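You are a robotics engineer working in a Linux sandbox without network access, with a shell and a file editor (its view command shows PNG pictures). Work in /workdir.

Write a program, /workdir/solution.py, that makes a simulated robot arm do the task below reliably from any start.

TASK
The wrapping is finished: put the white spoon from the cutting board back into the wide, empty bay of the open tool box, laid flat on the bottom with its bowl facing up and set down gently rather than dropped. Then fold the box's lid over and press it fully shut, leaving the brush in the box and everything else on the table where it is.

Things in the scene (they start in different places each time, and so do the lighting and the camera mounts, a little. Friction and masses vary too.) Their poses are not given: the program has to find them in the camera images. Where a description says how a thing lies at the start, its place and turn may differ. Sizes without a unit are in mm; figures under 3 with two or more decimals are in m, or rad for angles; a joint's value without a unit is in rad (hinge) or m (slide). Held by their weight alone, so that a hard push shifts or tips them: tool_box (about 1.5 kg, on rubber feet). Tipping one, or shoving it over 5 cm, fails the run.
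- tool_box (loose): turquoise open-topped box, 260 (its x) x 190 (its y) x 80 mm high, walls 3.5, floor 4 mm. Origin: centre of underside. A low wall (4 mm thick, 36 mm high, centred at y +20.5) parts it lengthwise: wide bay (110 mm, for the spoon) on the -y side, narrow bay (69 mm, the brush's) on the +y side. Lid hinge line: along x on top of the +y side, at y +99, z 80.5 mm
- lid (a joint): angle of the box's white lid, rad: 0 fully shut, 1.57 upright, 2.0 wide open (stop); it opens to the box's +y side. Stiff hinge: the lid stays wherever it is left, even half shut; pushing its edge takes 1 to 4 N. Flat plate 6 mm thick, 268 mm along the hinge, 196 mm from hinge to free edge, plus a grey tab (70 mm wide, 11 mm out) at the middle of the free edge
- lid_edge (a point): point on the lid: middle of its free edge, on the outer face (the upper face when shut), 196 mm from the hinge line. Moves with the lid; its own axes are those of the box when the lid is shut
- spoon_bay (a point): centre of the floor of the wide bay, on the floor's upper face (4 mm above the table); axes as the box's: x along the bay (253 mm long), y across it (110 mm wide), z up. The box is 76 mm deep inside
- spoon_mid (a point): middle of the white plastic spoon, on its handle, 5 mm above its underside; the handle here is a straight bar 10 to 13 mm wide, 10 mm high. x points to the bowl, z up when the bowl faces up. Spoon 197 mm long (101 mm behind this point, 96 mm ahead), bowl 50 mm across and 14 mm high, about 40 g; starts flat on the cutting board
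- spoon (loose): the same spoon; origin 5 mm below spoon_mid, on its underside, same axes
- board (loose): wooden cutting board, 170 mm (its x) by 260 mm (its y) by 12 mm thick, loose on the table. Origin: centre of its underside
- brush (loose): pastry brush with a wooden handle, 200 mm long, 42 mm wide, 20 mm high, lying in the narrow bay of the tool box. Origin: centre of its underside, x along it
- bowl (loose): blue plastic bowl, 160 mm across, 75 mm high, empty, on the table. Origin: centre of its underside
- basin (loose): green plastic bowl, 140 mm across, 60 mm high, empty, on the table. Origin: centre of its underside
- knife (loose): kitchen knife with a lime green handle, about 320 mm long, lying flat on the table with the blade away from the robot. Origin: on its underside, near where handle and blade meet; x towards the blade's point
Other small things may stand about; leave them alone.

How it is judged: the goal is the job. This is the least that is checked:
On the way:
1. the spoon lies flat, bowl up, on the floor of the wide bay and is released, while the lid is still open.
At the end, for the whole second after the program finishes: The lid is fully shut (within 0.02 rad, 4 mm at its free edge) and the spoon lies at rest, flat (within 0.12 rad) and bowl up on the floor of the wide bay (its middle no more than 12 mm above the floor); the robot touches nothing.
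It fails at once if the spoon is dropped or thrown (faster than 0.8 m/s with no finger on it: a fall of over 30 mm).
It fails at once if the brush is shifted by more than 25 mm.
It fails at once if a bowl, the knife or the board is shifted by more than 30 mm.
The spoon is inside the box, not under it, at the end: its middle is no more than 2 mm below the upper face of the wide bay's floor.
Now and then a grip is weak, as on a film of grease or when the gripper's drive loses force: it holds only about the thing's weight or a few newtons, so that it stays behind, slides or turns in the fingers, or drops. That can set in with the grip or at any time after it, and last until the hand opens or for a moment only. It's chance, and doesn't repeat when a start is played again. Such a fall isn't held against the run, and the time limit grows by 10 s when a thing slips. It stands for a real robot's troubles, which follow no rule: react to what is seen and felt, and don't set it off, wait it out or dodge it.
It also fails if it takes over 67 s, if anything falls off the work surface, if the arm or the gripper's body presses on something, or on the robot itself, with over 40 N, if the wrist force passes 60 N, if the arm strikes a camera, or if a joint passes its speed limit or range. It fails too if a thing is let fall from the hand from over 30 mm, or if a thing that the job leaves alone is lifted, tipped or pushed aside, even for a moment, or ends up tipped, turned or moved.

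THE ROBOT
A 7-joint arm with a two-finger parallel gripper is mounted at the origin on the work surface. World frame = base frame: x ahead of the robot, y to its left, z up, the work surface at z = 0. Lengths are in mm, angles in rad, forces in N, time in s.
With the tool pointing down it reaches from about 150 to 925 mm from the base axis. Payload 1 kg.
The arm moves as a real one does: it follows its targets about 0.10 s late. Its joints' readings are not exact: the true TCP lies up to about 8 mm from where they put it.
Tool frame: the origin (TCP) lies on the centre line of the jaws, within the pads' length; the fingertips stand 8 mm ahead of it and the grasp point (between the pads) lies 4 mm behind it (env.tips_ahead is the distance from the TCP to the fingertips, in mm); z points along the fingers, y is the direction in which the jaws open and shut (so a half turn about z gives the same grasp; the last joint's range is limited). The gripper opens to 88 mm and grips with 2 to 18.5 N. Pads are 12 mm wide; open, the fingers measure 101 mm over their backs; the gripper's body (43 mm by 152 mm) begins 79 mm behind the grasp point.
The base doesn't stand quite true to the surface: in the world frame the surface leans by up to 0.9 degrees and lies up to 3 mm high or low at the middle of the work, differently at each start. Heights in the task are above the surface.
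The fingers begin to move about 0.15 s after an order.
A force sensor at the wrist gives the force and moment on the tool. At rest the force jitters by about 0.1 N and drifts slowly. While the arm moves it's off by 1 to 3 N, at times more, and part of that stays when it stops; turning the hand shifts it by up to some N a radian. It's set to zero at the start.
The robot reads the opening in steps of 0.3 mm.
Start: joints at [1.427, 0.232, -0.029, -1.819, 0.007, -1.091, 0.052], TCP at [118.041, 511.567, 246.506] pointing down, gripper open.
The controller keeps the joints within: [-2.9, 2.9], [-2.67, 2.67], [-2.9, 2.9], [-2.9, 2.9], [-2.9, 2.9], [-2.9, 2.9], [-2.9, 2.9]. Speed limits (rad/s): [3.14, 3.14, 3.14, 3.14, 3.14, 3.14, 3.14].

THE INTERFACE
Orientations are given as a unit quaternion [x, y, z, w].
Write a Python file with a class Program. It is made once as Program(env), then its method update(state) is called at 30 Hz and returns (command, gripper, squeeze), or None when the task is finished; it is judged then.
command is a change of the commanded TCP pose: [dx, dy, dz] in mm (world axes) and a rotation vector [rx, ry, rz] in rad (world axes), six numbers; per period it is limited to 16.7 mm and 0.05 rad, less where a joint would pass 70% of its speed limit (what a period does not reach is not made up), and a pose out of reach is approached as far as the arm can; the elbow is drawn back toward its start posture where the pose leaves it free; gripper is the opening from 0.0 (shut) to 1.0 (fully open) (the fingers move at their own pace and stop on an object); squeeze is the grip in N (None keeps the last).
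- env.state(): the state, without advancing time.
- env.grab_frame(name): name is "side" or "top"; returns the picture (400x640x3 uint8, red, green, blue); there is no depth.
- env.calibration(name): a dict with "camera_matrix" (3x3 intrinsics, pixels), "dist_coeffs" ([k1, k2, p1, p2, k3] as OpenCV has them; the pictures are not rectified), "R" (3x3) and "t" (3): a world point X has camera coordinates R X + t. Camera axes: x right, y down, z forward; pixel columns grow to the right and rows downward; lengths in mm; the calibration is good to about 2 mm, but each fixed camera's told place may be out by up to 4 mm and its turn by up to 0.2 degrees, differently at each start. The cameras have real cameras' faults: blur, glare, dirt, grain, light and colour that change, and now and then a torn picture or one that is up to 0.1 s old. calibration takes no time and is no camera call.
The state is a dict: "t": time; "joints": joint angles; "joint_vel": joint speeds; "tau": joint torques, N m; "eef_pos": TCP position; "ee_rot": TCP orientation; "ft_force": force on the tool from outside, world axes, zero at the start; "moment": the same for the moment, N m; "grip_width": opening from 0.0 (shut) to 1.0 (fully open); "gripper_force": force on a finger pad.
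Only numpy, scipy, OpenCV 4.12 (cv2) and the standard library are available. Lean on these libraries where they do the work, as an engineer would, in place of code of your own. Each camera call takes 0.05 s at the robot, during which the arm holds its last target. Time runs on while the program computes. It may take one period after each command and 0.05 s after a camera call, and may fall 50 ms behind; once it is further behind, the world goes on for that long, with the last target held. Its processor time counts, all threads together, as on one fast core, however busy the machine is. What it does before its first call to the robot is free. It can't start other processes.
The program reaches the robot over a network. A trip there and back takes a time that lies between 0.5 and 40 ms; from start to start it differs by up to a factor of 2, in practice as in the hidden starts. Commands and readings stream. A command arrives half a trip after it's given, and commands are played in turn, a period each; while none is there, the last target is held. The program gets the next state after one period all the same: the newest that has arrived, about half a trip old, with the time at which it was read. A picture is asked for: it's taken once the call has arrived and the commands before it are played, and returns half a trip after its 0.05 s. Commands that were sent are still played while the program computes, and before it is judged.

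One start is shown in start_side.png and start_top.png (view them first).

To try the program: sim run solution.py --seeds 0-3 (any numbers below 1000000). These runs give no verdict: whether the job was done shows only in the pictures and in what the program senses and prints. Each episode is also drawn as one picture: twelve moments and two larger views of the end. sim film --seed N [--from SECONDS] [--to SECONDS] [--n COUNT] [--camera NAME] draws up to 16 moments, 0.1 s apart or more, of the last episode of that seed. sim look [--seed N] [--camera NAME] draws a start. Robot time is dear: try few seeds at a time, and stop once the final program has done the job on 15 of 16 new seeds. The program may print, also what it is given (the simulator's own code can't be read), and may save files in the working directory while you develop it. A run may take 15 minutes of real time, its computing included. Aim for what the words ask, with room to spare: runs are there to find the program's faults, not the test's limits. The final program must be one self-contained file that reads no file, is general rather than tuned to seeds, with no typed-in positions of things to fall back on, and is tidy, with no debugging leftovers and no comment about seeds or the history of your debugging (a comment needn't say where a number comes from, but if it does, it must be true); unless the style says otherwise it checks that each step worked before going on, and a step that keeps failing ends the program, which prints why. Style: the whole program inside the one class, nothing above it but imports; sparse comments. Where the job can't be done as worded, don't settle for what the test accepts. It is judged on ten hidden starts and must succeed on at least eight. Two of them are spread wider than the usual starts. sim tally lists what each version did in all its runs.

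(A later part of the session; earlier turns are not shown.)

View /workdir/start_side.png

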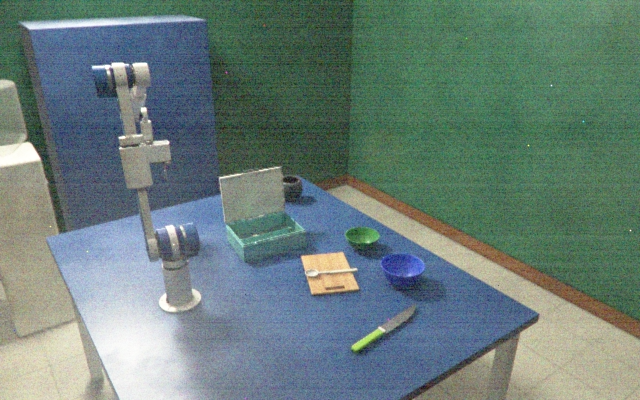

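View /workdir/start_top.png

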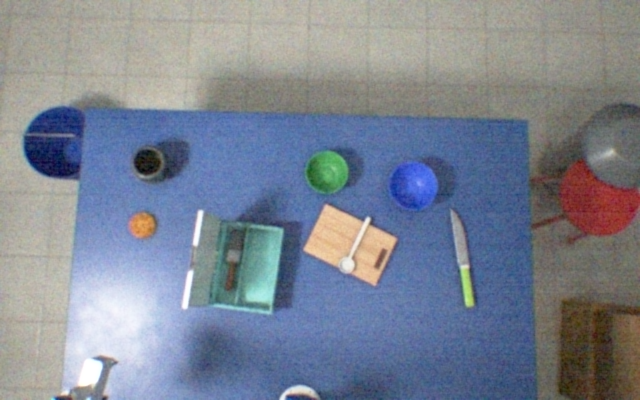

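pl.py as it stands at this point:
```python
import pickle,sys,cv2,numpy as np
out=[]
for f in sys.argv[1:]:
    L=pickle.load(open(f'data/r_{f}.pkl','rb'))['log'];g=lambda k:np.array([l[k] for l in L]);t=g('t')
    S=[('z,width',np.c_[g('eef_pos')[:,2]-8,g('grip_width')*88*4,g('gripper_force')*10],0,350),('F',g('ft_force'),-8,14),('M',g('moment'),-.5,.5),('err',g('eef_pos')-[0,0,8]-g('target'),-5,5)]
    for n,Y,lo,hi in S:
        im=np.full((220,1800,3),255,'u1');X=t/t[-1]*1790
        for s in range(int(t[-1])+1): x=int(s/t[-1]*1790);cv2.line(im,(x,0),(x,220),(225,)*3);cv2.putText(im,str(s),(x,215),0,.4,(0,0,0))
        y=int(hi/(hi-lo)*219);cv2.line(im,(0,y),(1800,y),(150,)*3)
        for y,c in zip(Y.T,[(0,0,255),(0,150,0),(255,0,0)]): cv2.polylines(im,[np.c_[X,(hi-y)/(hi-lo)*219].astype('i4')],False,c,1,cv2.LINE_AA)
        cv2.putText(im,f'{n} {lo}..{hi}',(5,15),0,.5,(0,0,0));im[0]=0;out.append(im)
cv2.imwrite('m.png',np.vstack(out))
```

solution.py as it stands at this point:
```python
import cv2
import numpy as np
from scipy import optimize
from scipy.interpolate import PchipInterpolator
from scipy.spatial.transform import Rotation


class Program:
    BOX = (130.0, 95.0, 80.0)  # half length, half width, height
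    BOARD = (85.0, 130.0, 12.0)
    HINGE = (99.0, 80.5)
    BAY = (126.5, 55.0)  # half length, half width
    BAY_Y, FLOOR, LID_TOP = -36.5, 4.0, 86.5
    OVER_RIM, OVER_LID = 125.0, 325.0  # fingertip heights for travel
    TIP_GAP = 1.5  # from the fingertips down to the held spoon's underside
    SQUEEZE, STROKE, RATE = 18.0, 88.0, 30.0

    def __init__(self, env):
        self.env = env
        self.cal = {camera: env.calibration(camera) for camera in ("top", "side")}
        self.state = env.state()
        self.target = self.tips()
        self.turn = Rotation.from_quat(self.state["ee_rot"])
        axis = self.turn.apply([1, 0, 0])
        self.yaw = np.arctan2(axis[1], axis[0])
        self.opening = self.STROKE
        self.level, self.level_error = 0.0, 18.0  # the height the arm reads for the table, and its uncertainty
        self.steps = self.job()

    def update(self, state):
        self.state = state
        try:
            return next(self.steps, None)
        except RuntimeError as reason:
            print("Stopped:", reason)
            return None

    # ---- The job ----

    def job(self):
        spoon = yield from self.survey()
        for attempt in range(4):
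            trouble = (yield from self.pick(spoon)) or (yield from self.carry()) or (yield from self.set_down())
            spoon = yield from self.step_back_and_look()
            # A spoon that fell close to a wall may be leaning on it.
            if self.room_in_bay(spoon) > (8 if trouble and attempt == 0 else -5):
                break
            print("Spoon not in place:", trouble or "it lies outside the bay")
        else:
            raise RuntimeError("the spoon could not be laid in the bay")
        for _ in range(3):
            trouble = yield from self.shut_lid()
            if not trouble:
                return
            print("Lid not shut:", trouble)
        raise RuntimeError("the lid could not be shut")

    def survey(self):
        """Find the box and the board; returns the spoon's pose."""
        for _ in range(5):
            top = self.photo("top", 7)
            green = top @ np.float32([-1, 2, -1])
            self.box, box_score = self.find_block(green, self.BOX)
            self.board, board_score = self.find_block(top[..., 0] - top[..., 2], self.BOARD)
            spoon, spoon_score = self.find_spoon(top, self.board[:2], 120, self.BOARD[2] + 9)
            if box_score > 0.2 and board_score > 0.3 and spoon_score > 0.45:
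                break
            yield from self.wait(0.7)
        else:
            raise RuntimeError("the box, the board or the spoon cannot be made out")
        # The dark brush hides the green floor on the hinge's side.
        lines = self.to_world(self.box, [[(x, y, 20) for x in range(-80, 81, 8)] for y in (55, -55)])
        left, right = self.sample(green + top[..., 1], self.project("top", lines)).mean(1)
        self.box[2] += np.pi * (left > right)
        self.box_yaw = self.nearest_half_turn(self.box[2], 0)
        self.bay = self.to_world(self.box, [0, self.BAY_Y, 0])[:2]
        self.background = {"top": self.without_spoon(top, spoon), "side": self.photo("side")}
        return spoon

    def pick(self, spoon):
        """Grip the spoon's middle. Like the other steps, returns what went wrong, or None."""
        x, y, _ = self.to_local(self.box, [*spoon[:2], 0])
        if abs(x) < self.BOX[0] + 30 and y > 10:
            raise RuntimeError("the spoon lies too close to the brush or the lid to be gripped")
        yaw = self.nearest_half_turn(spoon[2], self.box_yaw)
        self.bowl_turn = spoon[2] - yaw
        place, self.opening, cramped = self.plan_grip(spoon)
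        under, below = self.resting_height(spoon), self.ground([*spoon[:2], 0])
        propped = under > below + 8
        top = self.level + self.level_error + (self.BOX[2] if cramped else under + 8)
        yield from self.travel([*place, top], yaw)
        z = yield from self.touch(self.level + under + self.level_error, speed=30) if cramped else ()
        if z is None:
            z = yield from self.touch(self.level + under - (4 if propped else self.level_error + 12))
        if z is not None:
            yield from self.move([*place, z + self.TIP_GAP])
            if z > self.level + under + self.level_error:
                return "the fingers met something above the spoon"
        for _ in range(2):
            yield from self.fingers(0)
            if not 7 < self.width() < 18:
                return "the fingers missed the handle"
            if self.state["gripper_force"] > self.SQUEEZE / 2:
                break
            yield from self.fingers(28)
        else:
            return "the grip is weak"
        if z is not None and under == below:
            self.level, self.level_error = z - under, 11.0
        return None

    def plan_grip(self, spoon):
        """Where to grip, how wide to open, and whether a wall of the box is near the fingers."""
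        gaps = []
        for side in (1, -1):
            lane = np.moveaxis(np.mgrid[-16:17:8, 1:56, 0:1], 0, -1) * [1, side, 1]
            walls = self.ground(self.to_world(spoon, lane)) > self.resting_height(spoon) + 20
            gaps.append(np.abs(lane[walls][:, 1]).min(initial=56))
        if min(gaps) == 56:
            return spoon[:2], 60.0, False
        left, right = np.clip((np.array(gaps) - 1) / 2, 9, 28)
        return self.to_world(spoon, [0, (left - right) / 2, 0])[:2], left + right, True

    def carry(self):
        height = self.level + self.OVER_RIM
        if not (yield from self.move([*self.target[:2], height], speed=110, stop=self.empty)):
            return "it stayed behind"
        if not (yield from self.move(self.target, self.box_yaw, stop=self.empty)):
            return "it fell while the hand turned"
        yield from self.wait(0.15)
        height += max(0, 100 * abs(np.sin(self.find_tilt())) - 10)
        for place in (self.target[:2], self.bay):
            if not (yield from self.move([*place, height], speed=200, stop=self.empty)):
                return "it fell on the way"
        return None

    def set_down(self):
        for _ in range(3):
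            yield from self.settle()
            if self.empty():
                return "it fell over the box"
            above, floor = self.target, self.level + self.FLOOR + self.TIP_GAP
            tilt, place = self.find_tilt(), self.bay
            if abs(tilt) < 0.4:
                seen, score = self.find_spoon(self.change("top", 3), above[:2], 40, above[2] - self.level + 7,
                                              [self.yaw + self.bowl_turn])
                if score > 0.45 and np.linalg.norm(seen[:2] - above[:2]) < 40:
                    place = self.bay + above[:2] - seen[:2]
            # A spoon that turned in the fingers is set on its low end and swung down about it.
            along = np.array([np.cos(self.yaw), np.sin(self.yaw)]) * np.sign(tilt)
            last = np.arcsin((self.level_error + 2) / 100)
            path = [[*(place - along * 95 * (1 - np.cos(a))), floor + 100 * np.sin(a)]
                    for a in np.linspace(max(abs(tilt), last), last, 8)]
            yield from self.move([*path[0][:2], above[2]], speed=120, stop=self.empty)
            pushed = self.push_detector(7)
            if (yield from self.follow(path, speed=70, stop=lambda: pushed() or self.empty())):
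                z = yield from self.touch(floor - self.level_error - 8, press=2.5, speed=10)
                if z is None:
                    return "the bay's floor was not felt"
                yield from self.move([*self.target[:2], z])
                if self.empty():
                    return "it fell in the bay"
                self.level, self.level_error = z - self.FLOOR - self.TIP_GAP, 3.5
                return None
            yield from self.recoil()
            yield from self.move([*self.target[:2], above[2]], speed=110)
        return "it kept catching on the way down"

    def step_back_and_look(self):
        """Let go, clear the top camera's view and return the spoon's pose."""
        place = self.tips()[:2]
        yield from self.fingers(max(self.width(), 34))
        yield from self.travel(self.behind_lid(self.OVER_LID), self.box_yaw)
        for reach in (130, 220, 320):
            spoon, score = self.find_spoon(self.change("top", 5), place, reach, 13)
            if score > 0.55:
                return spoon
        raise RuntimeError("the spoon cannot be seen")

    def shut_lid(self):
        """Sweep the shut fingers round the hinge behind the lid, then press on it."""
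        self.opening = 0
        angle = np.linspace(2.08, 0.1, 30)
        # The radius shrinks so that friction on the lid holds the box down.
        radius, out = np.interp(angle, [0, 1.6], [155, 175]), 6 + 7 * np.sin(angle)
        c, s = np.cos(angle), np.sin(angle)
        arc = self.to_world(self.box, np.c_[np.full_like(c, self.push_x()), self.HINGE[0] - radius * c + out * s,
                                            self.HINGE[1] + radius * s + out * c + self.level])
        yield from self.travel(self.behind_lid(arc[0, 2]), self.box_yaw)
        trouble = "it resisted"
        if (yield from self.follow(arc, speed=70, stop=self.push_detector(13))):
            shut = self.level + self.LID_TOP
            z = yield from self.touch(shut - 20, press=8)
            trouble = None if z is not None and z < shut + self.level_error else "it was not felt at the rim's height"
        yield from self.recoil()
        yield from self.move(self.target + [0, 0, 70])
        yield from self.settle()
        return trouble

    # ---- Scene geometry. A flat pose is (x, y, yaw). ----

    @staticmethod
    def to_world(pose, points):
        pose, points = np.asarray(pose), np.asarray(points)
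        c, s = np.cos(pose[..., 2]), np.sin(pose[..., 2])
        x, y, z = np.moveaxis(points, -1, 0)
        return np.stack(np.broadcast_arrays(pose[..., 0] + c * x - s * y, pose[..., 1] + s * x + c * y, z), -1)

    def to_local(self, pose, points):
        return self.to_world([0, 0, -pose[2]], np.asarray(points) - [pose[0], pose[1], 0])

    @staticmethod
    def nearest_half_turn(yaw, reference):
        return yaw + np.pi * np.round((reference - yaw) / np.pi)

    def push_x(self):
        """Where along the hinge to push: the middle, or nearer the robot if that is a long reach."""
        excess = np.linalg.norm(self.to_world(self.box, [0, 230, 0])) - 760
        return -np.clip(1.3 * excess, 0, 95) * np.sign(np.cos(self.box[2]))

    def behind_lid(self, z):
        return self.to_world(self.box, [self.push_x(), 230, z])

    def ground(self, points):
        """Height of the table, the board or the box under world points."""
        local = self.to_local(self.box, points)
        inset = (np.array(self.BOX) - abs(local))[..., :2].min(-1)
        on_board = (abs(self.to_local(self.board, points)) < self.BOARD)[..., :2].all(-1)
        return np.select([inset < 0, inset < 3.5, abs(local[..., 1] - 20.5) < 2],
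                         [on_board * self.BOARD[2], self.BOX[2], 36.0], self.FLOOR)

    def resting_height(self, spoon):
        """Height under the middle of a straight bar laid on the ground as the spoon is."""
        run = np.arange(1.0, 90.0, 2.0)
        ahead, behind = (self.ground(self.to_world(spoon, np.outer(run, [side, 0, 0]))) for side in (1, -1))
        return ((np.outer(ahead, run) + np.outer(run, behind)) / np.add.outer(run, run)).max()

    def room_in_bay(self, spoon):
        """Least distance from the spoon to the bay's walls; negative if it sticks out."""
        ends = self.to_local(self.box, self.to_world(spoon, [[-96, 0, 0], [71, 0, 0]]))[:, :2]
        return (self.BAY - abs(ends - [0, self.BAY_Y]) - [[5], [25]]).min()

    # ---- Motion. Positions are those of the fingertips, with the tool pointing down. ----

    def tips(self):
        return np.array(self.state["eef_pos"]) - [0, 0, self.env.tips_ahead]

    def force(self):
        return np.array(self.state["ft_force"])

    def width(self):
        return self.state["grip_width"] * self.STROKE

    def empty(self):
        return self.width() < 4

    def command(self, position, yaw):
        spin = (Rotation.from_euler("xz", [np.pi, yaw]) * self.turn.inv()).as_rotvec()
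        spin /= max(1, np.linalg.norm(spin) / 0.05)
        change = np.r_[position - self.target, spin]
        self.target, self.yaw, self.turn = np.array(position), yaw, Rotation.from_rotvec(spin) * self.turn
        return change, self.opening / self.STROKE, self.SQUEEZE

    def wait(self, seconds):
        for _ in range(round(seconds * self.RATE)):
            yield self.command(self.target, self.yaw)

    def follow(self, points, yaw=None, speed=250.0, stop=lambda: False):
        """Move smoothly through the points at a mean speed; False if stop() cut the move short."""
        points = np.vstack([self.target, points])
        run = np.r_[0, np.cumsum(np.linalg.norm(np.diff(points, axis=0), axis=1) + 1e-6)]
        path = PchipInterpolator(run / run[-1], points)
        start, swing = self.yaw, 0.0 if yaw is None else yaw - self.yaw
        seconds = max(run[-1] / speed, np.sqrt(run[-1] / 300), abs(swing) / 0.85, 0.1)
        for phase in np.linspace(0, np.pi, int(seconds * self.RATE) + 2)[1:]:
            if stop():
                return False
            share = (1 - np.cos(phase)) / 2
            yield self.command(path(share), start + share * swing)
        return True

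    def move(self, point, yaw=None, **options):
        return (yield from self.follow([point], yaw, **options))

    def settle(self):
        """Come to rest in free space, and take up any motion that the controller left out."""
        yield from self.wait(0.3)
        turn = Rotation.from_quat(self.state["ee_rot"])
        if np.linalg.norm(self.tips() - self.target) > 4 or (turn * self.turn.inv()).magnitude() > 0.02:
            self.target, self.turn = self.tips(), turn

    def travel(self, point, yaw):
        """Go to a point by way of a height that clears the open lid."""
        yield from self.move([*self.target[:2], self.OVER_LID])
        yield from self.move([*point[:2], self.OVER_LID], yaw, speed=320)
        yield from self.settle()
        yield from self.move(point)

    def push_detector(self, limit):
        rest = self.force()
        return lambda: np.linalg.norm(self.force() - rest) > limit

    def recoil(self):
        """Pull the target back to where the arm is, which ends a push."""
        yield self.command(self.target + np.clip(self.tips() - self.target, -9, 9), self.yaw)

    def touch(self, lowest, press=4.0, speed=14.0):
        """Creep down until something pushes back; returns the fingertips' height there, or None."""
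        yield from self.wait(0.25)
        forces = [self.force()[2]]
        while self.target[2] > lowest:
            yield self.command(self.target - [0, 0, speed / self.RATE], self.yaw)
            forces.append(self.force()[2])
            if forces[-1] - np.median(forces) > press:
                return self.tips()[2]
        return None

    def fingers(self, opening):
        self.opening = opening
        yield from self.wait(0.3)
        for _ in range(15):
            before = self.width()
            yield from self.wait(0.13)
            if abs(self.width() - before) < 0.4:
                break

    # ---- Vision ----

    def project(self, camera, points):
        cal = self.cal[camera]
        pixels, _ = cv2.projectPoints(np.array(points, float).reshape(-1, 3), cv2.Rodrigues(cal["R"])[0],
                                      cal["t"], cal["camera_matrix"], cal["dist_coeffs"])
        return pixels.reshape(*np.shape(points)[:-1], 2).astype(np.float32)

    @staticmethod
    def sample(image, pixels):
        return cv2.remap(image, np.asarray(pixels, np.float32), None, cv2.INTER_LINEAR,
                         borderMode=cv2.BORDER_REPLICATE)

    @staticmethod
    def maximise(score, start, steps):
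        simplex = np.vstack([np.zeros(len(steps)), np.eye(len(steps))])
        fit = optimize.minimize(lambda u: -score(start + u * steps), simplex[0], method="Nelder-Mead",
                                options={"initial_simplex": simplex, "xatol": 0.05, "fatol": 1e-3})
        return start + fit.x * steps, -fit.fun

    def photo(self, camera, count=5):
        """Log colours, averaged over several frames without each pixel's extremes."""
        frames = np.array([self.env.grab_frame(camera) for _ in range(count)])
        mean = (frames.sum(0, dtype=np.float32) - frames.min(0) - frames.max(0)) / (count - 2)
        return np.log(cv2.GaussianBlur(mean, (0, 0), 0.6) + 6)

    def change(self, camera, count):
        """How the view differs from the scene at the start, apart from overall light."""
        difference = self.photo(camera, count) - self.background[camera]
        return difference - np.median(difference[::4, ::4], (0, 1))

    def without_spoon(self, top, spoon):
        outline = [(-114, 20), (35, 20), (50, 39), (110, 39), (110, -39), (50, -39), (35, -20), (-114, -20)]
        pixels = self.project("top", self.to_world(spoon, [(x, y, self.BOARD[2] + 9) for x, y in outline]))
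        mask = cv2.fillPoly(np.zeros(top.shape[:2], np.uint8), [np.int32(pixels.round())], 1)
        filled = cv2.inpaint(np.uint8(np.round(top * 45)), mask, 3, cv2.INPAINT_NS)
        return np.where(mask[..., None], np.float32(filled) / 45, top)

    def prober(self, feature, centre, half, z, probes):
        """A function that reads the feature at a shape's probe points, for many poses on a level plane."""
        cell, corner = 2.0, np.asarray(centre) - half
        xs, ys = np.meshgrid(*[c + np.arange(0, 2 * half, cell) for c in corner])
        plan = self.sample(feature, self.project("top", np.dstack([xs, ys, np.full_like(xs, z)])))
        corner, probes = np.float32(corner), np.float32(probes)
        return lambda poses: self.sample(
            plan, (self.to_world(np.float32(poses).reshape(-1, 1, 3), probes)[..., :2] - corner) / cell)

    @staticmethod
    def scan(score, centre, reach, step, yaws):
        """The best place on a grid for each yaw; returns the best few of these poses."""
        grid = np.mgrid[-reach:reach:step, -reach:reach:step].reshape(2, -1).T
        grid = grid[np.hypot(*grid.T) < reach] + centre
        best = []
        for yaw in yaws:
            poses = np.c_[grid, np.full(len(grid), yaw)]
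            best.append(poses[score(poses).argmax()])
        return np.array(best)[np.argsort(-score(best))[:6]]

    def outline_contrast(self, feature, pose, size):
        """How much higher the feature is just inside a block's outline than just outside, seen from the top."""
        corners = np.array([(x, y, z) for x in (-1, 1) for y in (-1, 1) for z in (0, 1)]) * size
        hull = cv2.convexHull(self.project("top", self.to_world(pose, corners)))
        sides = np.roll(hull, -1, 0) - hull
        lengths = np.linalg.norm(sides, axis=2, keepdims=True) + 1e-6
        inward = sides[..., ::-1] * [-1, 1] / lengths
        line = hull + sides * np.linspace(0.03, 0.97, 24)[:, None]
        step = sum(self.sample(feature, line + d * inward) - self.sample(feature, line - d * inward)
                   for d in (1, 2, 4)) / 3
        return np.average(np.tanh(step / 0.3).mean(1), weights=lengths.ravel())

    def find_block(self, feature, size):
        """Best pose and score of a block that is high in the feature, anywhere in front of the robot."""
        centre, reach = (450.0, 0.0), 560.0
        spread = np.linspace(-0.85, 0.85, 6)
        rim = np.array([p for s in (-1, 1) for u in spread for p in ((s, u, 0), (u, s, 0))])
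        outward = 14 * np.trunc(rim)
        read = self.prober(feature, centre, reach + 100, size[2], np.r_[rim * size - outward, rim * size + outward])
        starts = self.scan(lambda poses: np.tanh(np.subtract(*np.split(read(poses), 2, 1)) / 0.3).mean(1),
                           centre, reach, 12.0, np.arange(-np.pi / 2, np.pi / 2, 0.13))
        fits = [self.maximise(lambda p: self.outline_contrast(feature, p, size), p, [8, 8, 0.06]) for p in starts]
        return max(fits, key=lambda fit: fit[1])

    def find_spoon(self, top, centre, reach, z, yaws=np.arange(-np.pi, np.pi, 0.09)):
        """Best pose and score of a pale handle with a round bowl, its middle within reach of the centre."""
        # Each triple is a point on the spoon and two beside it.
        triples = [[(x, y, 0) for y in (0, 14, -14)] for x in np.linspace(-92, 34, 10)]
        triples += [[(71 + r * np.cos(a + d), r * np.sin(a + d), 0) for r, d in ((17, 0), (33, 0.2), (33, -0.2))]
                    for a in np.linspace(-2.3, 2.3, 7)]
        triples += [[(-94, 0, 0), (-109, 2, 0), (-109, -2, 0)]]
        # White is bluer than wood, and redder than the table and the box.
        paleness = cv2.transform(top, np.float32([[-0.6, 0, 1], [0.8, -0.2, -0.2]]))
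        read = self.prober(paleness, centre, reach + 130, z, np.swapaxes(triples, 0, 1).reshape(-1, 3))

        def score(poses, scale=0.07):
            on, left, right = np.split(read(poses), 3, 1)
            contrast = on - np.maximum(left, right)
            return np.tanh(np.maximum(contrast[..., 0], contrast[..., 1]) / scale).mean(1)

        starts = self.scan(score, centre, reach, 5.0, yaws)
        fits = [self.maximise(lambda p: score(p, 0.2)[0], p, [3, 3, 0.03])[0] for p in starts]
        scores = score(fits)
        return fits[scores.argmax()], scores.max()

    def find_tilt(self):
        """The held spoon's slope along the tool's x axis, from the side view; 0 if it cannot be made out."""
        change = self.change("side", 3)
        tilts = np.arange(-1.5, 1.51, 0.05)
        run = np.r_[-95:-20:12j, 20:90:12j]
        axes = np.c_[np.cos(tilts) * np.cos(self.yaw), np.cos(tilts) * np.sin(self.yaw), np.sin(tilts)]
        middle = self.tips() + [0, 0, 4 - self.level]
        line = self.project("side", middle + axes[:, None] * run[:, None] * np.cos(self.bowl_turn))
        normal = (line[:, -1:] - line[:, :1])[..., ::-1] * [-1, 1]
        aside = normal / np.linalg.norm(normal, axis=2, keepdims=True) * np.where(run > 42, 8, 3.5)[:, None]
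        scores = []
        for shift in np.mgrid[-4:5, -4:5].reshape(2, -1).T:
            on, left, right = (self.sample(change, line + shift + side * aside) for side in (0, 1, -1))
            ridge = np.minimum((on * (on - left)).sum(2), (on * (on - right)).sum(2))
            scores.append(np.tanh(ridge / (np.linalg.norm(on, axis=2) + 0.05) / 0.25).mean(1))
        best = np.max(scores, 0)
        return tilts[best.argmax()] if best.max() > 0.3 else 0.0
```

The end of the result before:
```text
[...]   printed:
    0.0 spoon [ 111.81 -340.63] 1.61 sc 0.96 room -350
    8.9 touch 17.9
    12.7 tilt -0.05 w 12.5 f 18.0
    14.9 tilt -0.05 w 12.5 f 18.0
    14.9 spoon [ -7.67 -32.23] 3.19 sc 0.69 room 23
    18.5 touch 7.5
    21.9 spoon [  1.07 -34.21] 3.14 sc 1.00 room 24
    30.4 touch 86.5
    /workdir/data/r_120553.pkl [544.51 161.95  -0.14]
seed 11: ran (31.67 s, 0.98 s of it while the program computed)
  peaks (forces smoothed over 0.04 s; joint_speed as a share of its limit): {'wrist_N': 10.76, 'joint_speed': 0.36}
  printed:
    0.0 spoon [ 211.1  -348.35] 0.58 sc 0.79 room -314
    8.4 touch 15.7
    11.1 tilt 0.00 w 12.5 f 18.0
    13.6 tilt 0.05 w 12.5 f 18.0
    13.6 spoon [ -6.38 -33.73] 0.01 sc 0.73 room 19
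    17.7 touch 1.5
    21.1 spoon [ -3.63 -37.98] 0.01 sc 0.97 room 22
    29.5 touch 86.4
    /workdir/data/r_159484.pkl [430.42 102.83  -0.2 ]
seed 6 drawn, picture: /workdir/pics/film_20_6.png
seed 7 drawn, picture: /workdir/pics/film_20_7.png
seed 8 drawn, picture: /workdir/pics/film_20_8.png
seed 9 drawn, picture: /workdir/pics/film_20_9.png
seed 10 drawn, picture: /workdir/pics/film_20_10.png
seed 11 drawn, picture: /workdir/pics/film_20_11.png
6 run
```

```bash
cd /workdir; python pl.py 498312 365909; python - <<'E'
import pickle,cv2,numpy as np
R=[]
for f in (600990,365909,498312,350115,120553,159484):
    d=pickle.load(open(f'data/r_{f}.pkl','rb'));row=[]
    for p in d['pics'][2:5]:
        c=d['cal'][p['cam']];u,v=cv2.projectPoints(p['state']['eef_pos'][None],cv2.Rodrigues(c['R'])[0],c['t'],c['camera_matrix'],c['dist_coeffs'])[0].ravel().astype(int)
        im=p['im'].astype('f4');df=im-d['background'][p['cam']]
        for a in (np.exp(im),128+df*128): row.append(cv2.resize(a[v-45:v+45,u-50:u+50],None,fx=3,fy=3))
    R.append(np.hstack(row))
cv2.imwrite('m2.png',np.vstack(R)[...,::-1].clip(0,255).astype('u1'))
E
```

View /workdir/m.png

View /workdir/m2.png

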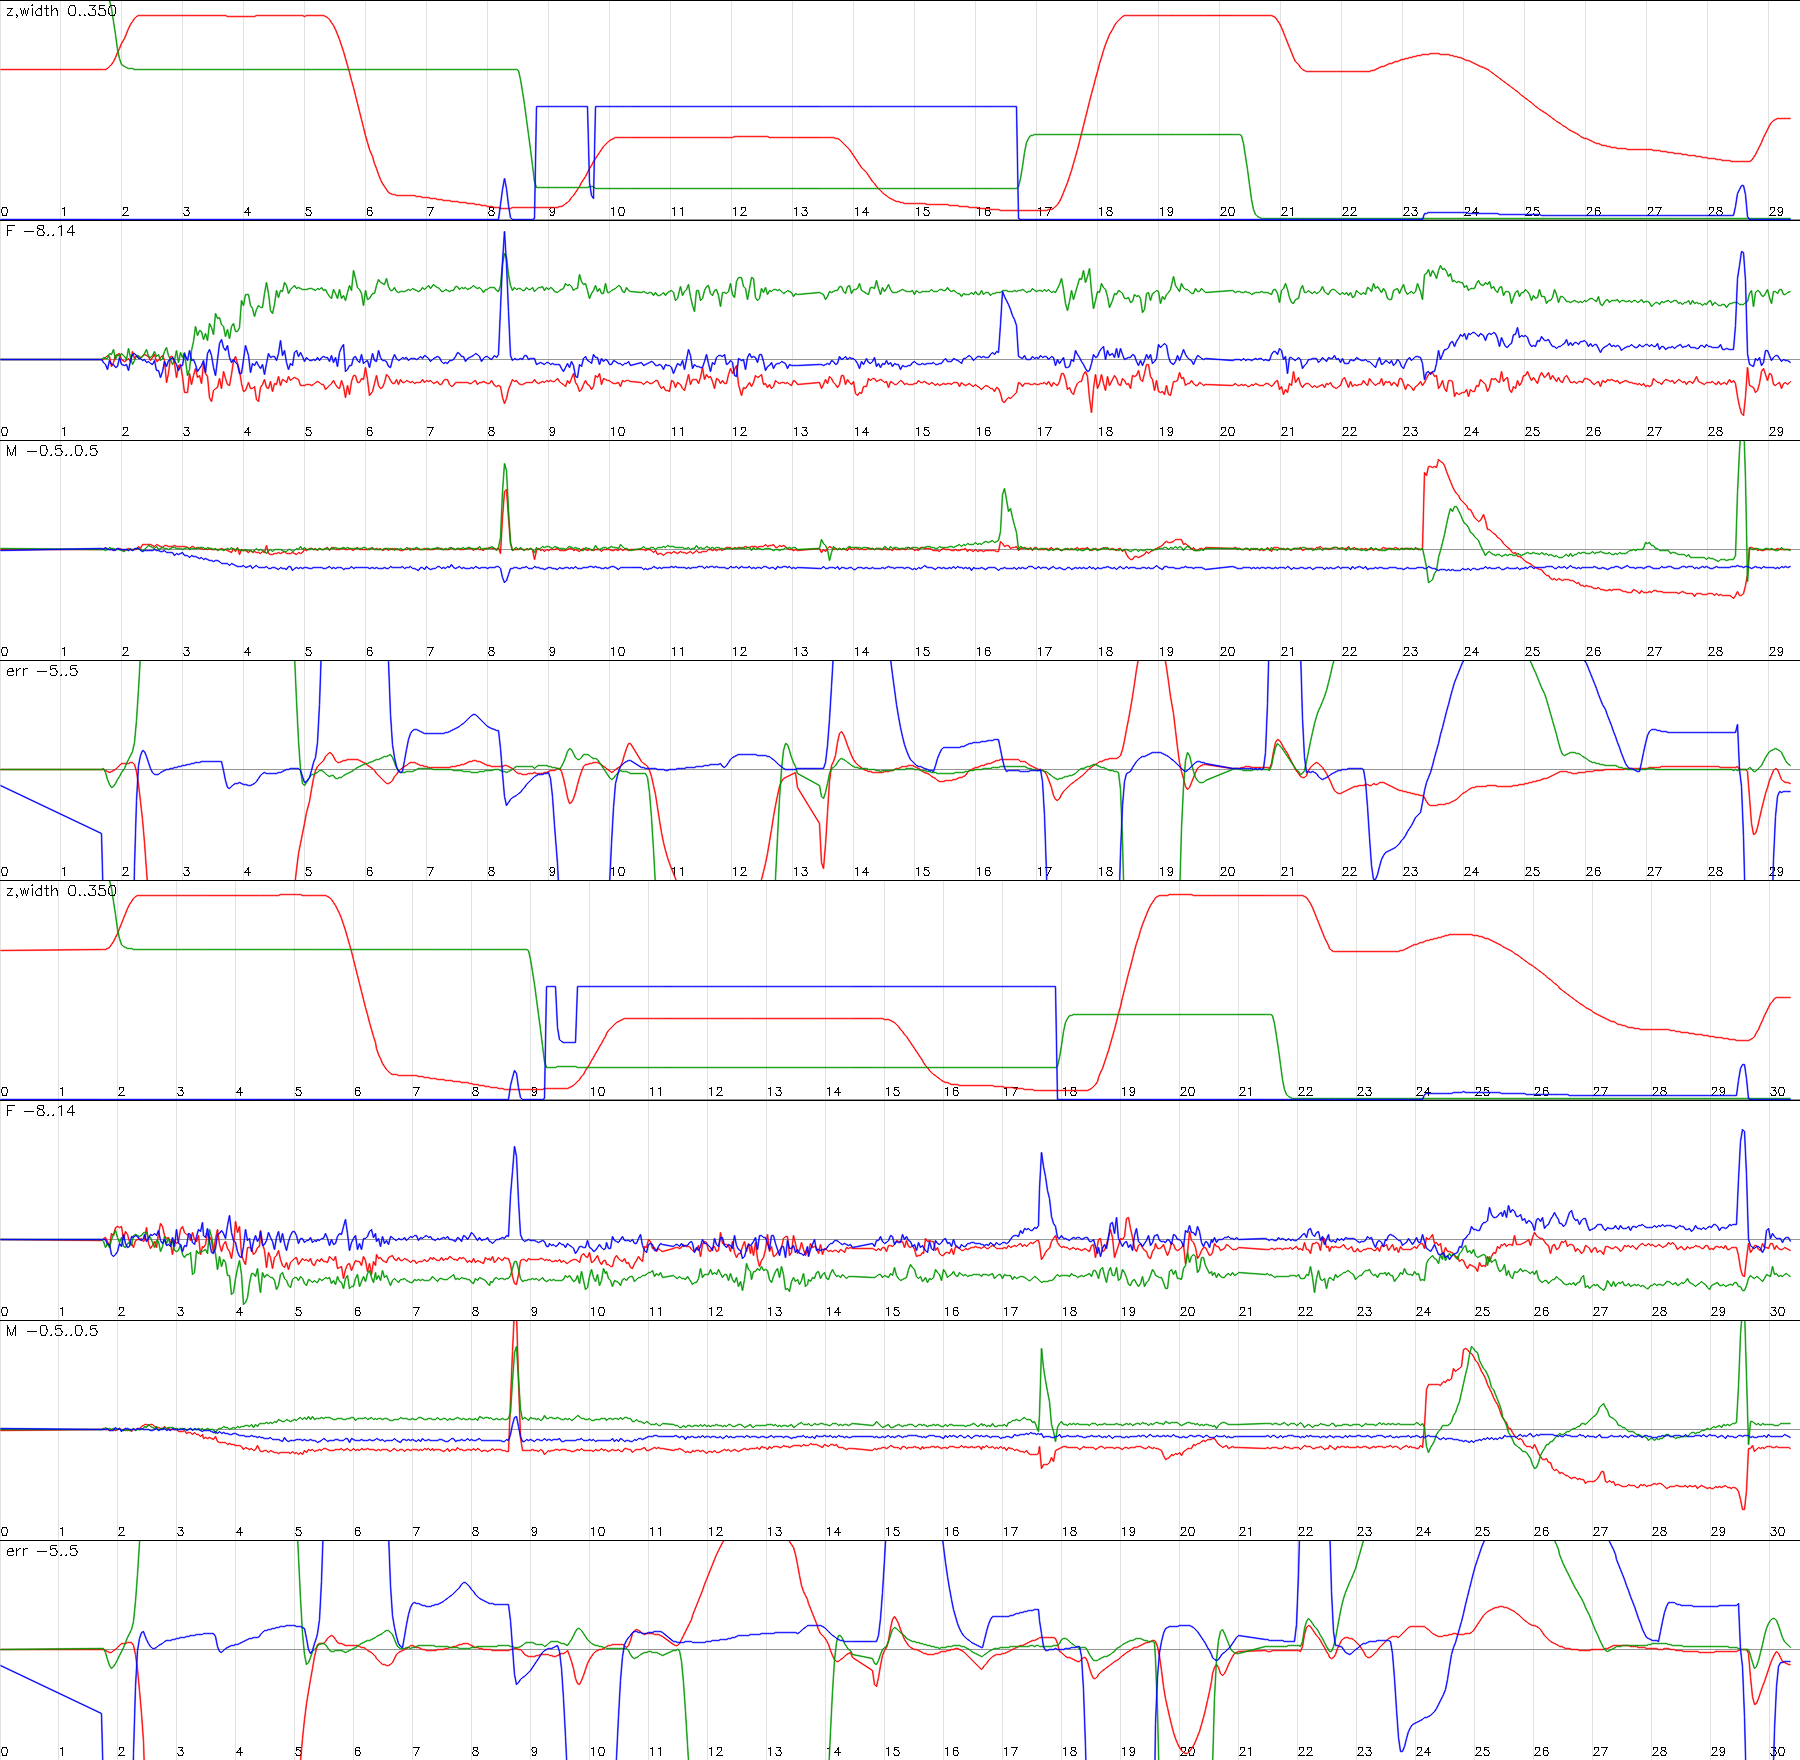

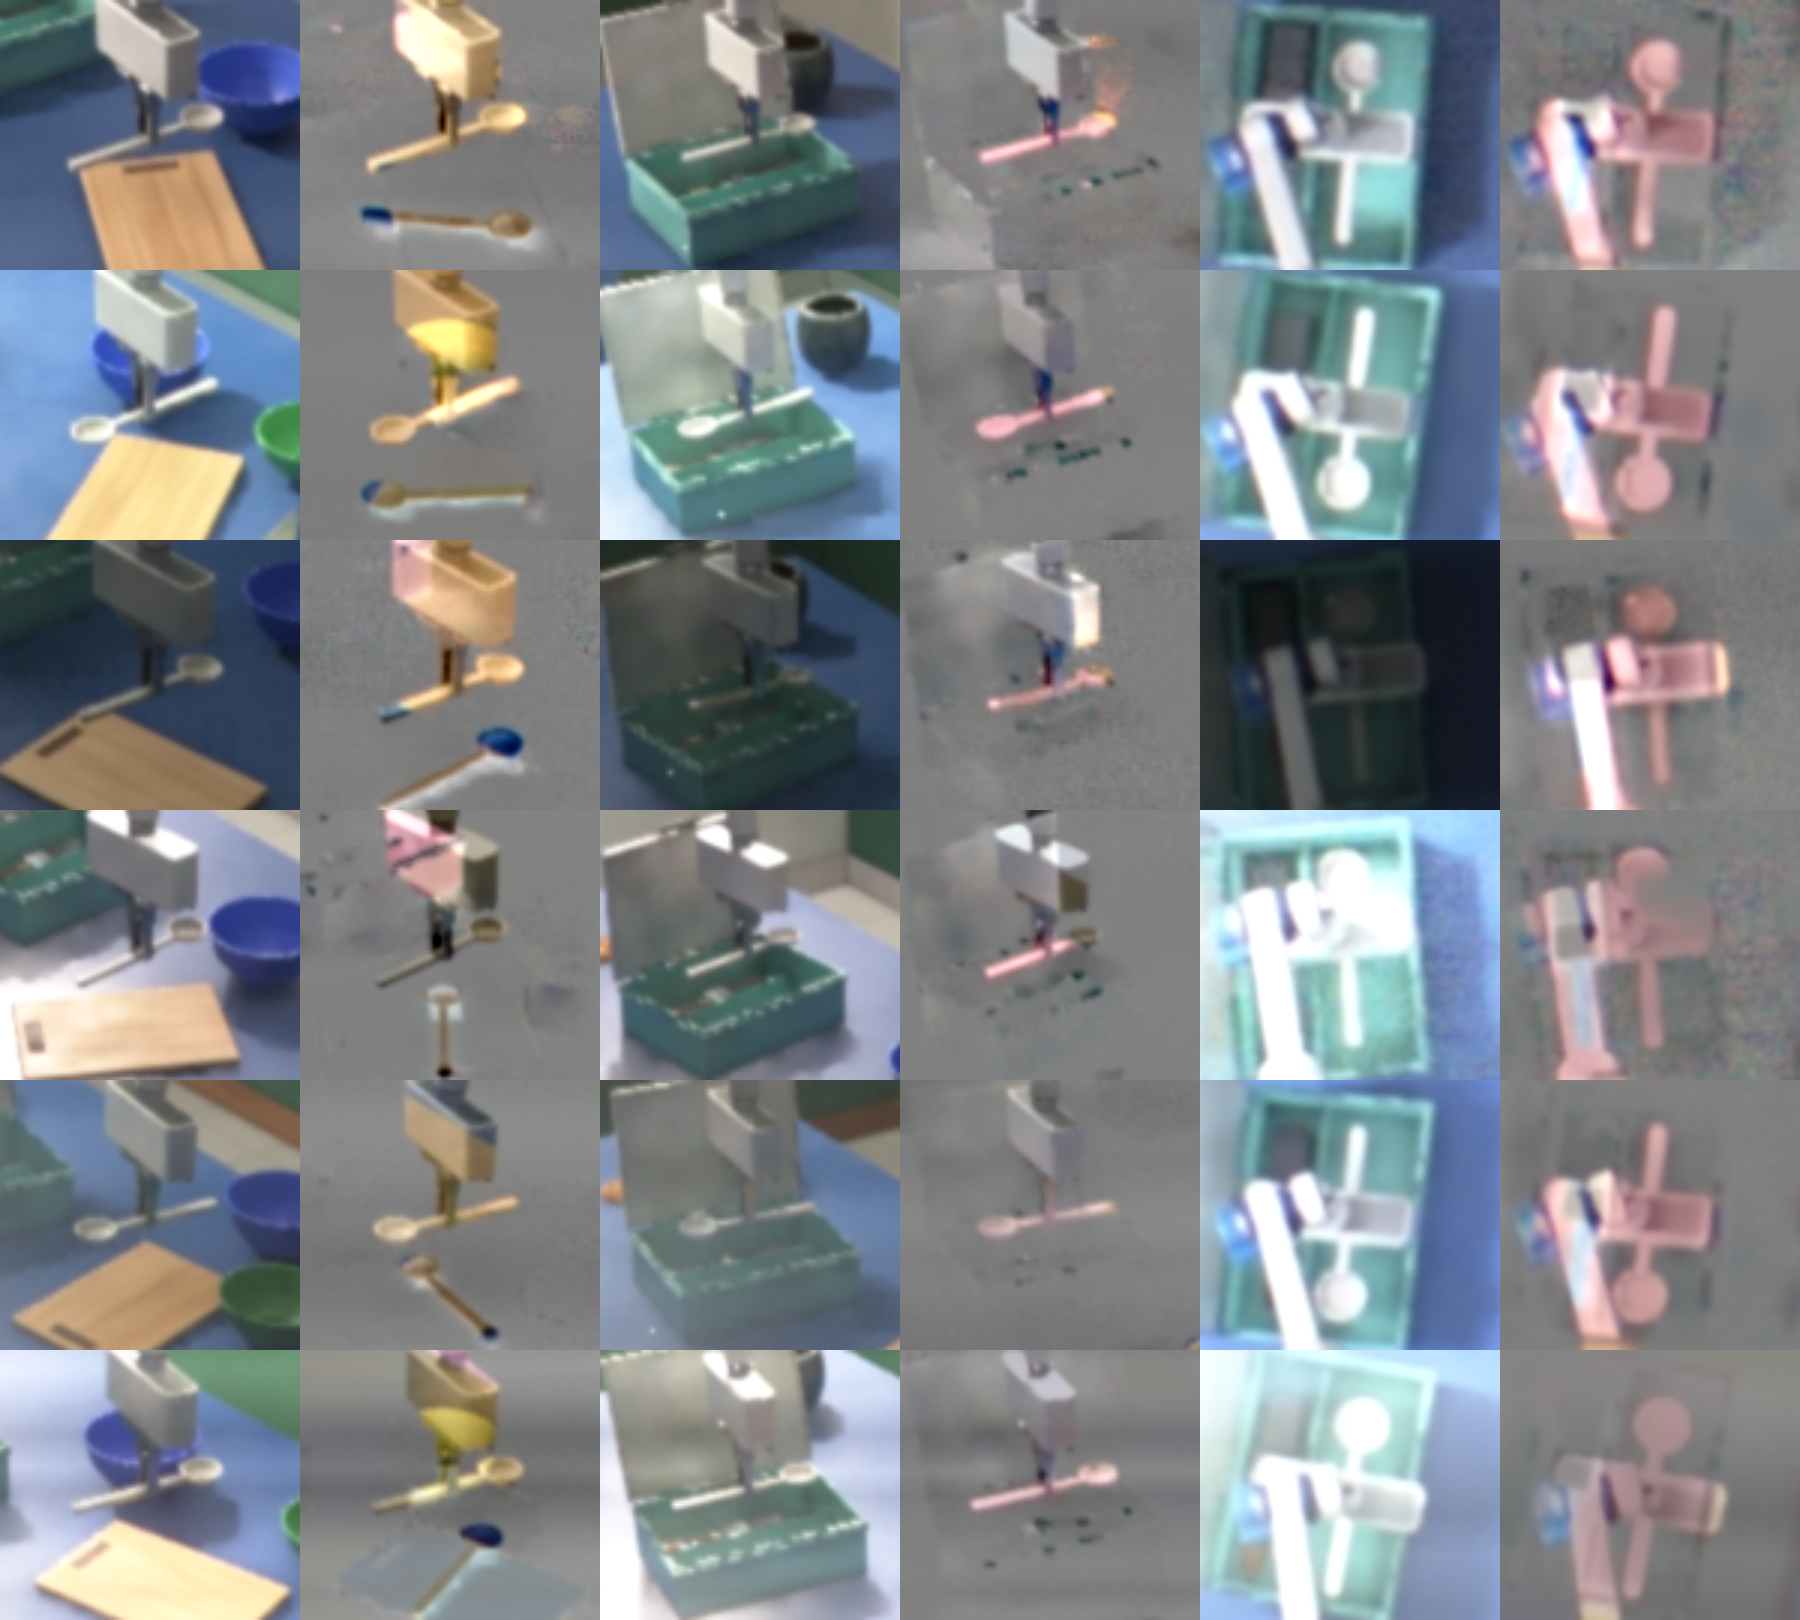

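```bash
cd /workdir; python - <<'E'
s=open('solution.py').read()
def rep(a,b):
    global s
    assert s.count(a)==1,a
    s=s.replace(a,b)
rep('''                if score > 0.45 and np.linalg.norm(seen[:2] - above[:2]) < 40:
                    place = self.bay + above[:2] - seen[:2]
''','''                if score > 0.45:
                    place = self.bay + np.clip(0.8 * (above[:2] - seen[:2]), -15, 15)
''')
rep("(self.level_error + 2) / 100","(self.level_error + 5) / 100")
rep('''                z = yield from self.touch(floor - self.level_error - 8, press=2.5, speed=10)
                if z is None:
                    return "the bay's floor was not felt"
                yield from self.move([*self.target[:2], z])
                if self.empty():
                    return "it fell in the bay"
                self.level, self.level_error = z - self.FLOOR - self.TIP_GAP, 3.5
                return None
''','''                return (yield from self.land(floor - self.level_error - 8))
''')
rep('''    def step_back_and_look''','''    def land(self, lowest):
        """Rest the spoon on the floor, let go, and feel the floor's height with the fingertips."""
        z = yield from self.touch(lowest, press=3, speed=12)
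        if z is None:
            return "the bay's floor was not felt"
        yield from self.move([*self.target[:2], z])
        if self.empty():
            return "it fell in the bay"
        yield from self.fingers(self.LET_GO)
        yield from self.move(self.target + [0, 0, 1])
        z = yield from self.touch(lowest, speed=10)
        if z is None:
            return "the bay's floor was not felt"
        yield from self.move([*self.target[:2], z + 3])
        self.level, self.level_error = z - self.FLOOR, 3.0
        return None

    def step_back_and_look''')
rep('''        yield from self.fingers(max(self.width(), 34))
''','''        if self.opening == 0 and not self.empty():
            yield from self.fingers(max(self.width() + 10, self.LET_GO))
''')
rep("SQUEEZE, STROKE, RATE = 18.0, 88.0, 30.0","STROKE, LET_GO = 88.0, 34.0  # finger openings\n    SQUEEZE, RATE = 18.0, 30.0")
open('solution.py','w').write(s)
E
cat > inj_tail.py <<'E'

Dbg = Program
class Program(Dbg):
    def __init__(s, env):
        Dbg.__init__(s, env); s.mode=MODES[int(abs(s.cal['top']['t'][0]*1e4))]; s.n=None; s.pitch=0; print('inject',s.mode)
    def command(s,p,yaw):
        c,g,f=Dbg.command(s,p,yaw)
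        held=s.opening==0 and 7<s.width()<18 and s.state['gripper_force']>10
        if s.n is None and held:
            k,v=s.mode
            if (k=='y' and s.to_local(s.box,s.target)[1]>v) or (k=='z' and s.target[2]>v): s.n=7
        if s.n: s.n-=1; g=17/88
        return c,g,f
    def carry(s):
        if s.mode[0]=='tilt' and s.n is None:
            s.n=0; ax=np.array([-np.sin(s.yaw),np.cos(s.yaw),0])*s.mode[1]
            yield from s.fingers(30)
            up=np.array([0,0,6*abs(np.sin(s.mode[1]))+8*np.cos(s.mode[1])-8+1])
            yield np.r_[0,0,3,0,0,0],30/88,18
            for i in range(40): yield np.r_[(up-[0,0,3])/40,ax/40],30/88,18
            for i in range(20): yield np.zeros(6),0,18
            for i in range(40): yield np.r_[0,0,100/40,0,0,0],0,18
            for i in range(40): yield np.r_[-up/40,-ax/40],0,18
            s.target=s.target+[0,0,100]
        return (yield from Dbg.carry(s))
E
(cat solution.py dbg_tail.py inj_tail.py; echo "MODES={457759:('z',100),589348:('y',-160),104426:('y',-115),520696:('y',-85),310996:('tilt',0.9),447742:('tilt',-0.6)}") > inj.py; sim run inj.py --seeds 0-5
```

```text
seed 0: ran (42.37 s, 1.2 s of it while the program computed)
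  peaks (forces smoothed over 0.04 s; joint_speed as a share of its limit): {'wrist_N': 11.68, 'joint_speed': 0.32}
  printed:
    inject ('z', 100)
    0.0 spoon [  31.19 -384.23] -0.10 sc 0.98 room -325
    8.1 touch 17.3
    10.2 tilt 1.40 w 0.3 f 0.0
    13.5 spoon [   9.69 -383.29] -0.14 sc 0.96 room -327
    Spoon not in place: it fell on the way
    19.3 touch 11.8
    21.5 tilt 0.00 w 12.5 f 18.0
    23.8 tilt 0.00 w 12.5 f 18.0
    23.8 spoon [  7.86 -32.  ] -0.00 sc 0.89 room 23
    27.3 touch 8.9
    28.9 touch 7.1
    31.7 spoon [ -0.21 -37.13] -0.01 sc 0.99 room 25
    40.2 touch 86.6
    /workdir/data/r_457759.pkl [506.97 148.07  -0.19]
seed 1: ran (42.71 s, 1.31 s of it while the program computed)
  peaks (forces smoothed over 0.04 s; joint_speed as a share of its limit): {'wrist_N': 10.99, 'joint_speed': 0.38}
  printed:
    inject ('y', -160)
    0.0 spoon [  33.03 -360.23] -0.99 sc 0.99 room -353
    8.1 touch 17.8
    11.2 tilt 0.00 w 12.5 f 18.0
    15.2 spoon [  10.54 -186.95] -0.01 sc 1.00 room -121
    Spoon not in place: it fell on the way
    20.5 touch -0.4
    22.7 tilt -0.05 w 12.9 f 17.7
    24.1 tilt -0.05 w 12.9 f 17.7
    24.1 spoon [  4.41 -27.88] -0.03 sc 0.78 room 24
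    27.7 touch 6.5
    29.3 touch 4.4
    32.1 spoon [ -4.82 -33.86] -0.03 sc 1.00 room 21
    40.6 touch 86.9
    /workdir/data/r_589348.pkl [426.68 178.97   0.18]
seed 2: ran (45.43 s, 1.37 s of it while the program computed)
  peaks (forces smoothed over 0.04 s; joint_speed as a share of its limit): {'wrist_N': 10.9, 'joint_speed': 0.38}
  printed:
    inject ('y', -115)
    0.0 spoon [  83.84 -261.26] -1.53 sc 1.00 room -266
    9.4 touch 14.8
    13.2 tilt 0.00 w 12.5 f 18.0
    17.2 spoon [ 15.32 -57.16] 0.27 sc 0.98 room 4
    Spoon not in place: it fell over the box
    22.8 touch None
    23.8 touch 5.8
    26.0 tilt 0.00 w 12.5 f 18.0
    26.9 tilt 0.05 w 12.5 f 18.0
    26.9 spoon [ -4.85 -31.54] 0.03 sc 0.80 room 21
    30.6 touch 4.7
    32.1 touch 4.1
    34.9 spoon [ -2.04 -36.7 ] 0.02 sc 1.00 room 23
    43.3 touch 86.5
    /workdir/data/r_104426.pkl [499.66 132.66  -0.17]
seed 3: ran (44.25 s, 1.37 s of it while the program computed)
  peaks (forces smoothed over 0.04 s; joint_speed as a share of its limit): {'wrist_N': 11.2, 'joint_speed': 0.45}
  printed:
    inject ('y', -85)
    0.0 spoon [ -41.87 -297.4 ] 1.26 sc 0.87 room -302
    8.3 touch 12.4
    11.8 tilt 0.00 w 12.5 f 18.0
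    15.9 spoon [  0.72 -62.7 ] 0.17 sc 0.99 room 8
    Spoon not in place: it fell over the box
    21.6 touch None
    22.6 touch 5.3
    24.8 tilt 0.00 w 12.5 f 18.0
    25.6 tilt 0.00 w 12.5 f 18.0
    25.6 spoon [  0.99 -35.16] 0.01 sc 0.81 room 26
    29.4 touch 4.7
    30.8 touch 4.1
    33.6 spoon [ -3.32 -37.56] 0.01 sc 1.00 room 22
    42.1 touch 86.7
    /workdir/data/r_520696.pkl [540.98 161.78   0.03]
seed 4: ran (31.32 s, 2.55 s of it while the program computed)
  peaks (forces smoothed over 0.04 s; joint_speed as a share of its limit): {'wrist_N': 8.68, 'joint_speed': 0.35}
  printed:
    inject ('tilt', 0.9)
    0.0 spoon [ -10.15 -466.81] 0.01 sc 0.99 room -399
    7.8 touch 21.6
    14.3 tilt 1.10 w 29.8 f 0.0
    17.5 tilt -1.30 w 30.1 f 0.0
    23.3 touch 2.3
    24.7 touch 2.2
    27.5 spoon [-21.79 -23.52] -0.47 sc 0.10 room -7
    27.5 spoon [ 118.57 -194.25] -1.38 sc 0.19 room -197
    27.5 spoon [-245.13  159.45] 2.39 sc 0.29 room -215
    Stopped: the spoon cannot be seen
    /workdir/data/r_310996.pkl [572.72 184.03  -0.17]
seed 5: ran (33.38 s, 2.57 s of it while the program computed)
  peaks (forces smoothed over 0.04 s; joint_speed as a share of its limit): {'wrist_N': 8.22, 'joint_speed': 0.48}
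  printed:
    inject ('tilt', -0.6)
    0.0 spoon [  55.41 -484.48] 1.23 sc 1.00 room -489
    8.4 touch 13.0
    16.3 tilt 1.50 w 30.1 f 0.0
    19.6 tilt 1.50 w 30.1 f 0.0
    25.3 touch 9.9
    26.7 touch 9.8
    29.5 spoon [-34.9   15.22] -3.00 sc 0.15 room -15
    29.5 spoon [-51.9  182.39] -0.00 sc 0.27 room -189
    29.5 spoon [-24.12 266.71] 0.86 sc 0.48 room -327
    Stopped: the spoon cannot be seen
    /workdir/data/r_447742.pkl [522.31 231.57  -0.1 ]
seed 0 drawn, picture: /workdir/pics/film_26_0.png
seed 1 drawn, picture: /workdir/pics/film_26_1.png
seed 2 drawn, picture: /workdir/pics/film_26_2.png
seed 3 drawn, picture: /workdir/pics/film_26_3.png
seed 4 drawn, picture: /workdir/pics/film_26_4.png
seed 5 drawn, picture: /workdir/pics/film_26_5.png
6 run
```

```bash
cd /workdir; python - <<'E'
s=open('solution.py').read()
def rep(a,b):
    global s
    assert s.count(a)==1,a
    s=s.replace(a,b)
rep("spoon = yield from self.step_back_and_look()","spoon = yield from self.step_back_and_look(spoon[:2])")
rep("def step_back_and_look(self):","def step_back_and_look(self, origin):")
rep('''        for reach in (130, 220, 320):
            spoon, score = self.find_spoon(self.change("top", 5), place, reach, 13)
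''','''        halfway, half = (place + origin) / 2, np.linalg.norm(place - origin) / 2
        for centre, reach in ((place, 130), (place, 200), (halfway, half + 120)):
            spoon, score = self.find_spoon(self.change("top", 5), centre, reach, 13)
''')
rep('''        line = self.project("side", middle + axes[:, None] * run[:, None] * np.cos(self.bowl_turn))
''','''        offsets = axes[:, None] * run[:, None] * np.cos(self.bowl_turn)
        off_hand = (offsets[..., 2] < 0) | (np.linalg.norm(offsets[..., :2], axis=2) > 18)
        line = self.project("side", middle + offsets)
''')
rep("/ 0.25).mean(1))","/ 0.25).mean(1, where=off_hand))")
open('solution.py','w').write(s)
E
sed -i 's/            s.target=s.target+\[0,0,100\]/            s.target=s.target+[0,0,100]; s.opening=0/' inj_tail.py
(cat solution.py dbg_tail.py inj_tail.py; echo "MODES={457759:('y',-130),589348:('y',-105),104426:('y',-150),520696:('y',-115),310996:('tilt',0.9),447742:('tilt',-0.6)}") > inj.py; sim run inj.py --seeds 0-5
```

```text
seed 0: ran (24.75 s, 1.02 s of it while the program computed)
  peaks (forces smoothed over 0.04 s; joint_speed as a share of its limit): {'wrist_N': 10.98, 'joint_speed': 0.32}
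  printed:
    inject ('y', -130)
    0.0 spoon [  31.19 -384.23] -0.10 sc 0.98 room -325
    8.0 touch 17.3
    10.2 tilt 0.05 w 12.5 f 17.9
    14.3 spoon [-14.59 -32.61] 0.10 sc 0.99 room 11
    22.6 touch 89.5
    /workdir/data/r_457759.pkl [506.97 148.07  -0.19]
seed 1: ran (34.18 s, 1.18 s of it while the program computed)
  peaks (forces smoothed over 0.04 s; joint_speed as a share of its limit): {'wrist_N': 11.64, 'joint_speed': 0.38}
  printed:
    inject ('y', -105)
    0.0 spoon [  33.03 -360.23] -0.99 sc 0.99 room -353
    8.0 touch 17.8
    11.1 tilt 0.00 w 12.5 f 18.0
    15.6 spoon [ -0.19 -73.89] 0.03 sc 0.98 room -5
    Spoon not in place: it fell over the box
    20.9 touch 27.4
    23.6 spoon [  0.05 -73.95] 0.04 sc 0.98 room -5
    32.0 touch 86.9
    /workdir/data/r_589348.pkl [426.68 178.97   0.18]
seed 2: ran (46.52 s, 1.57 s of it while the program computed)
  peaks (forces smoothed over 0.04 s; joint_speed as a share of its limit): {'wrist_N': 18.67, 'joint_speed': 0.38}
  printed:
    inject ('y', -150)
    0.0 spoon [  83.84 -261.26] -1.53 sc 1.00 room -266
    9.2 touch 14.7
    13.0 tilt 0.00 w 12.5 f 18.0
    16.6 spoon [  30.85 -147.16] -0.20 sc 1.00 room -95
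    Spoon not in place: it fell on the way
    22.6 touch None
    23.0 touch 11.9
    26.0 spoon [  30.71 -146.8 ] -0.20 sc 1.00 room -94
    Spoon not in place: the fingers met something above the spoon
    31.9 touch None
    32.4 touch 11.9
    35.4 spoon [  30.34 -146.5 ] -0.20 sc 1.00 room -94
    Spoon not in place: the fingers met something above the spoon
    41.3 touch None
    41.7 touch 11.9
    44.8 spoon [  31.32 -147.18] -0.21 sc 1.00 room -95
    Spoon not in place: the fingers met something above the spoon
    Stopped: the spoon could not be laid in the bay
    /workdir/data/r_104426.pkl [499.66 132.66  -0.17]
seed 3: ran (44.12 s, 1.23 s of it while the program computed)
  peaks (forces smoothed over 0.04 s; joint_speed as a share of its limit): {'wrist_N': 11.29, 'joint_speed': 0.45}
  printed:
    inject ('y', -115)
    0.0 spoon [ -41.87 -297.4 ] 1.26 sc 0.87 room -302
    8.2 touch 12.4
    11.7 tilt 0.00 w 12.5 f 18.0
    15.8 spoon [ 15.21 -21.8 ] 0.20 sc 1.00 room 1
    Spoon not in place: it fell over the box
    21.4 touch None
    22.4 touch 5.8
    24.6 tilt 0.05 w 12.5 f 18.0
    25.5 tilt 0.00 w 12.5 f 18.0
    25.5 spoon [  2.41 -36.05] 0.01 sc 0.82 room 28
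    29.2 touch 4.2
    30.7 touch 3.6
    33.5 spoon [ -3.63 -37.31] 0.00 sc 1.00 room 22
    42.0 touch 86.7
    /workdir/data/r_520696.pkl [540.98 161.78   0.03]
seed 4: ran (37.75 s, 0.97 s of it while the program computed)
  peaks (forces smoothed over 0.04 s; joint_speed as a share of its limit): {'wrist_N': 12.09, 'joint_speed': 0.35}
  printed:
    inject ('tilt', 0.9)
    0.0 spoon [ -10.15 -466.81] 0.01 sc 0.99 room -399
    7.8 touch 21.6
    14.4 tilt 1.20 w 12.2 f 18.0
    17.5 tilt 0.85 w 12.2 f 18.0
    22.4 touch 6.9
    24.3 touch 2.2
    27.1 spoon [  7.19 -32.74] 0.00 sc 1.00 room 23
    35.6 touch 86.7
    /workdir/data/r_310996.pkl [572.72 184.03  -0.17]
seed 5: ran (55.82 s, 1.13 s of it while the program computed)
  peaks (forces smoothed over 0.04 s; joint_speed as a share of its limit): {'wrist_N': 11.7, 'joint_speed': 0.48}
  printed:
    inject ('tilt', -0.6)
    0.0 spoon [  55.41 -484.48] 1.23 sc 1.00 room -489
    8.4 touch 13.0
    16.3 tilt -0.50 w 11.6 f 18.0
    19.4 tilt -1.15 w 11.6 f 18.0
    21.6 tilt -1.15 w 11.6 f 18.0
    23.4 tilt -1.15 w 11.6 f 18.0
    27.7 spoon [ 28.25 -21.34] -0.05 sc 1.00 room 2
    Spoon not in place: it kept catching on the way down
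    33.2 touch None
    34.0 touch 10.2
    36.0 tilt 0.05 w 12.5 f 18.0
    37.0 tilt 0.05 w 12.5 f 18.0
    37.0 spoon [  1.32 -32.57] -0.00 sc 0.68 room 26
    40.7 touch 5.0
    42.3 touch 3.5
    45.1 spoon [  0.67 -36.09] 0.00 sc 0.99 room 26
    53.7 touch 86.4
    /workdir/data/r_447742.pkl [522.31 231.57  -0.1 ]
seed 0 drawn, picture: /workdir/pics/film_32_0.png
seed 1 drawn, picture: /workdir/pics/film_32_1.png
seed 2 drawn, picture: /workdir/pics/film_32_2.png
seed 3 drawn, picture: /workdir/pics/film_32_3.png
seed 4 drawn, picture: /workdir/pics/film_32_4.png
seed 5 drawn, picture: /workdir/pics/film_32_5.png
6 run
```

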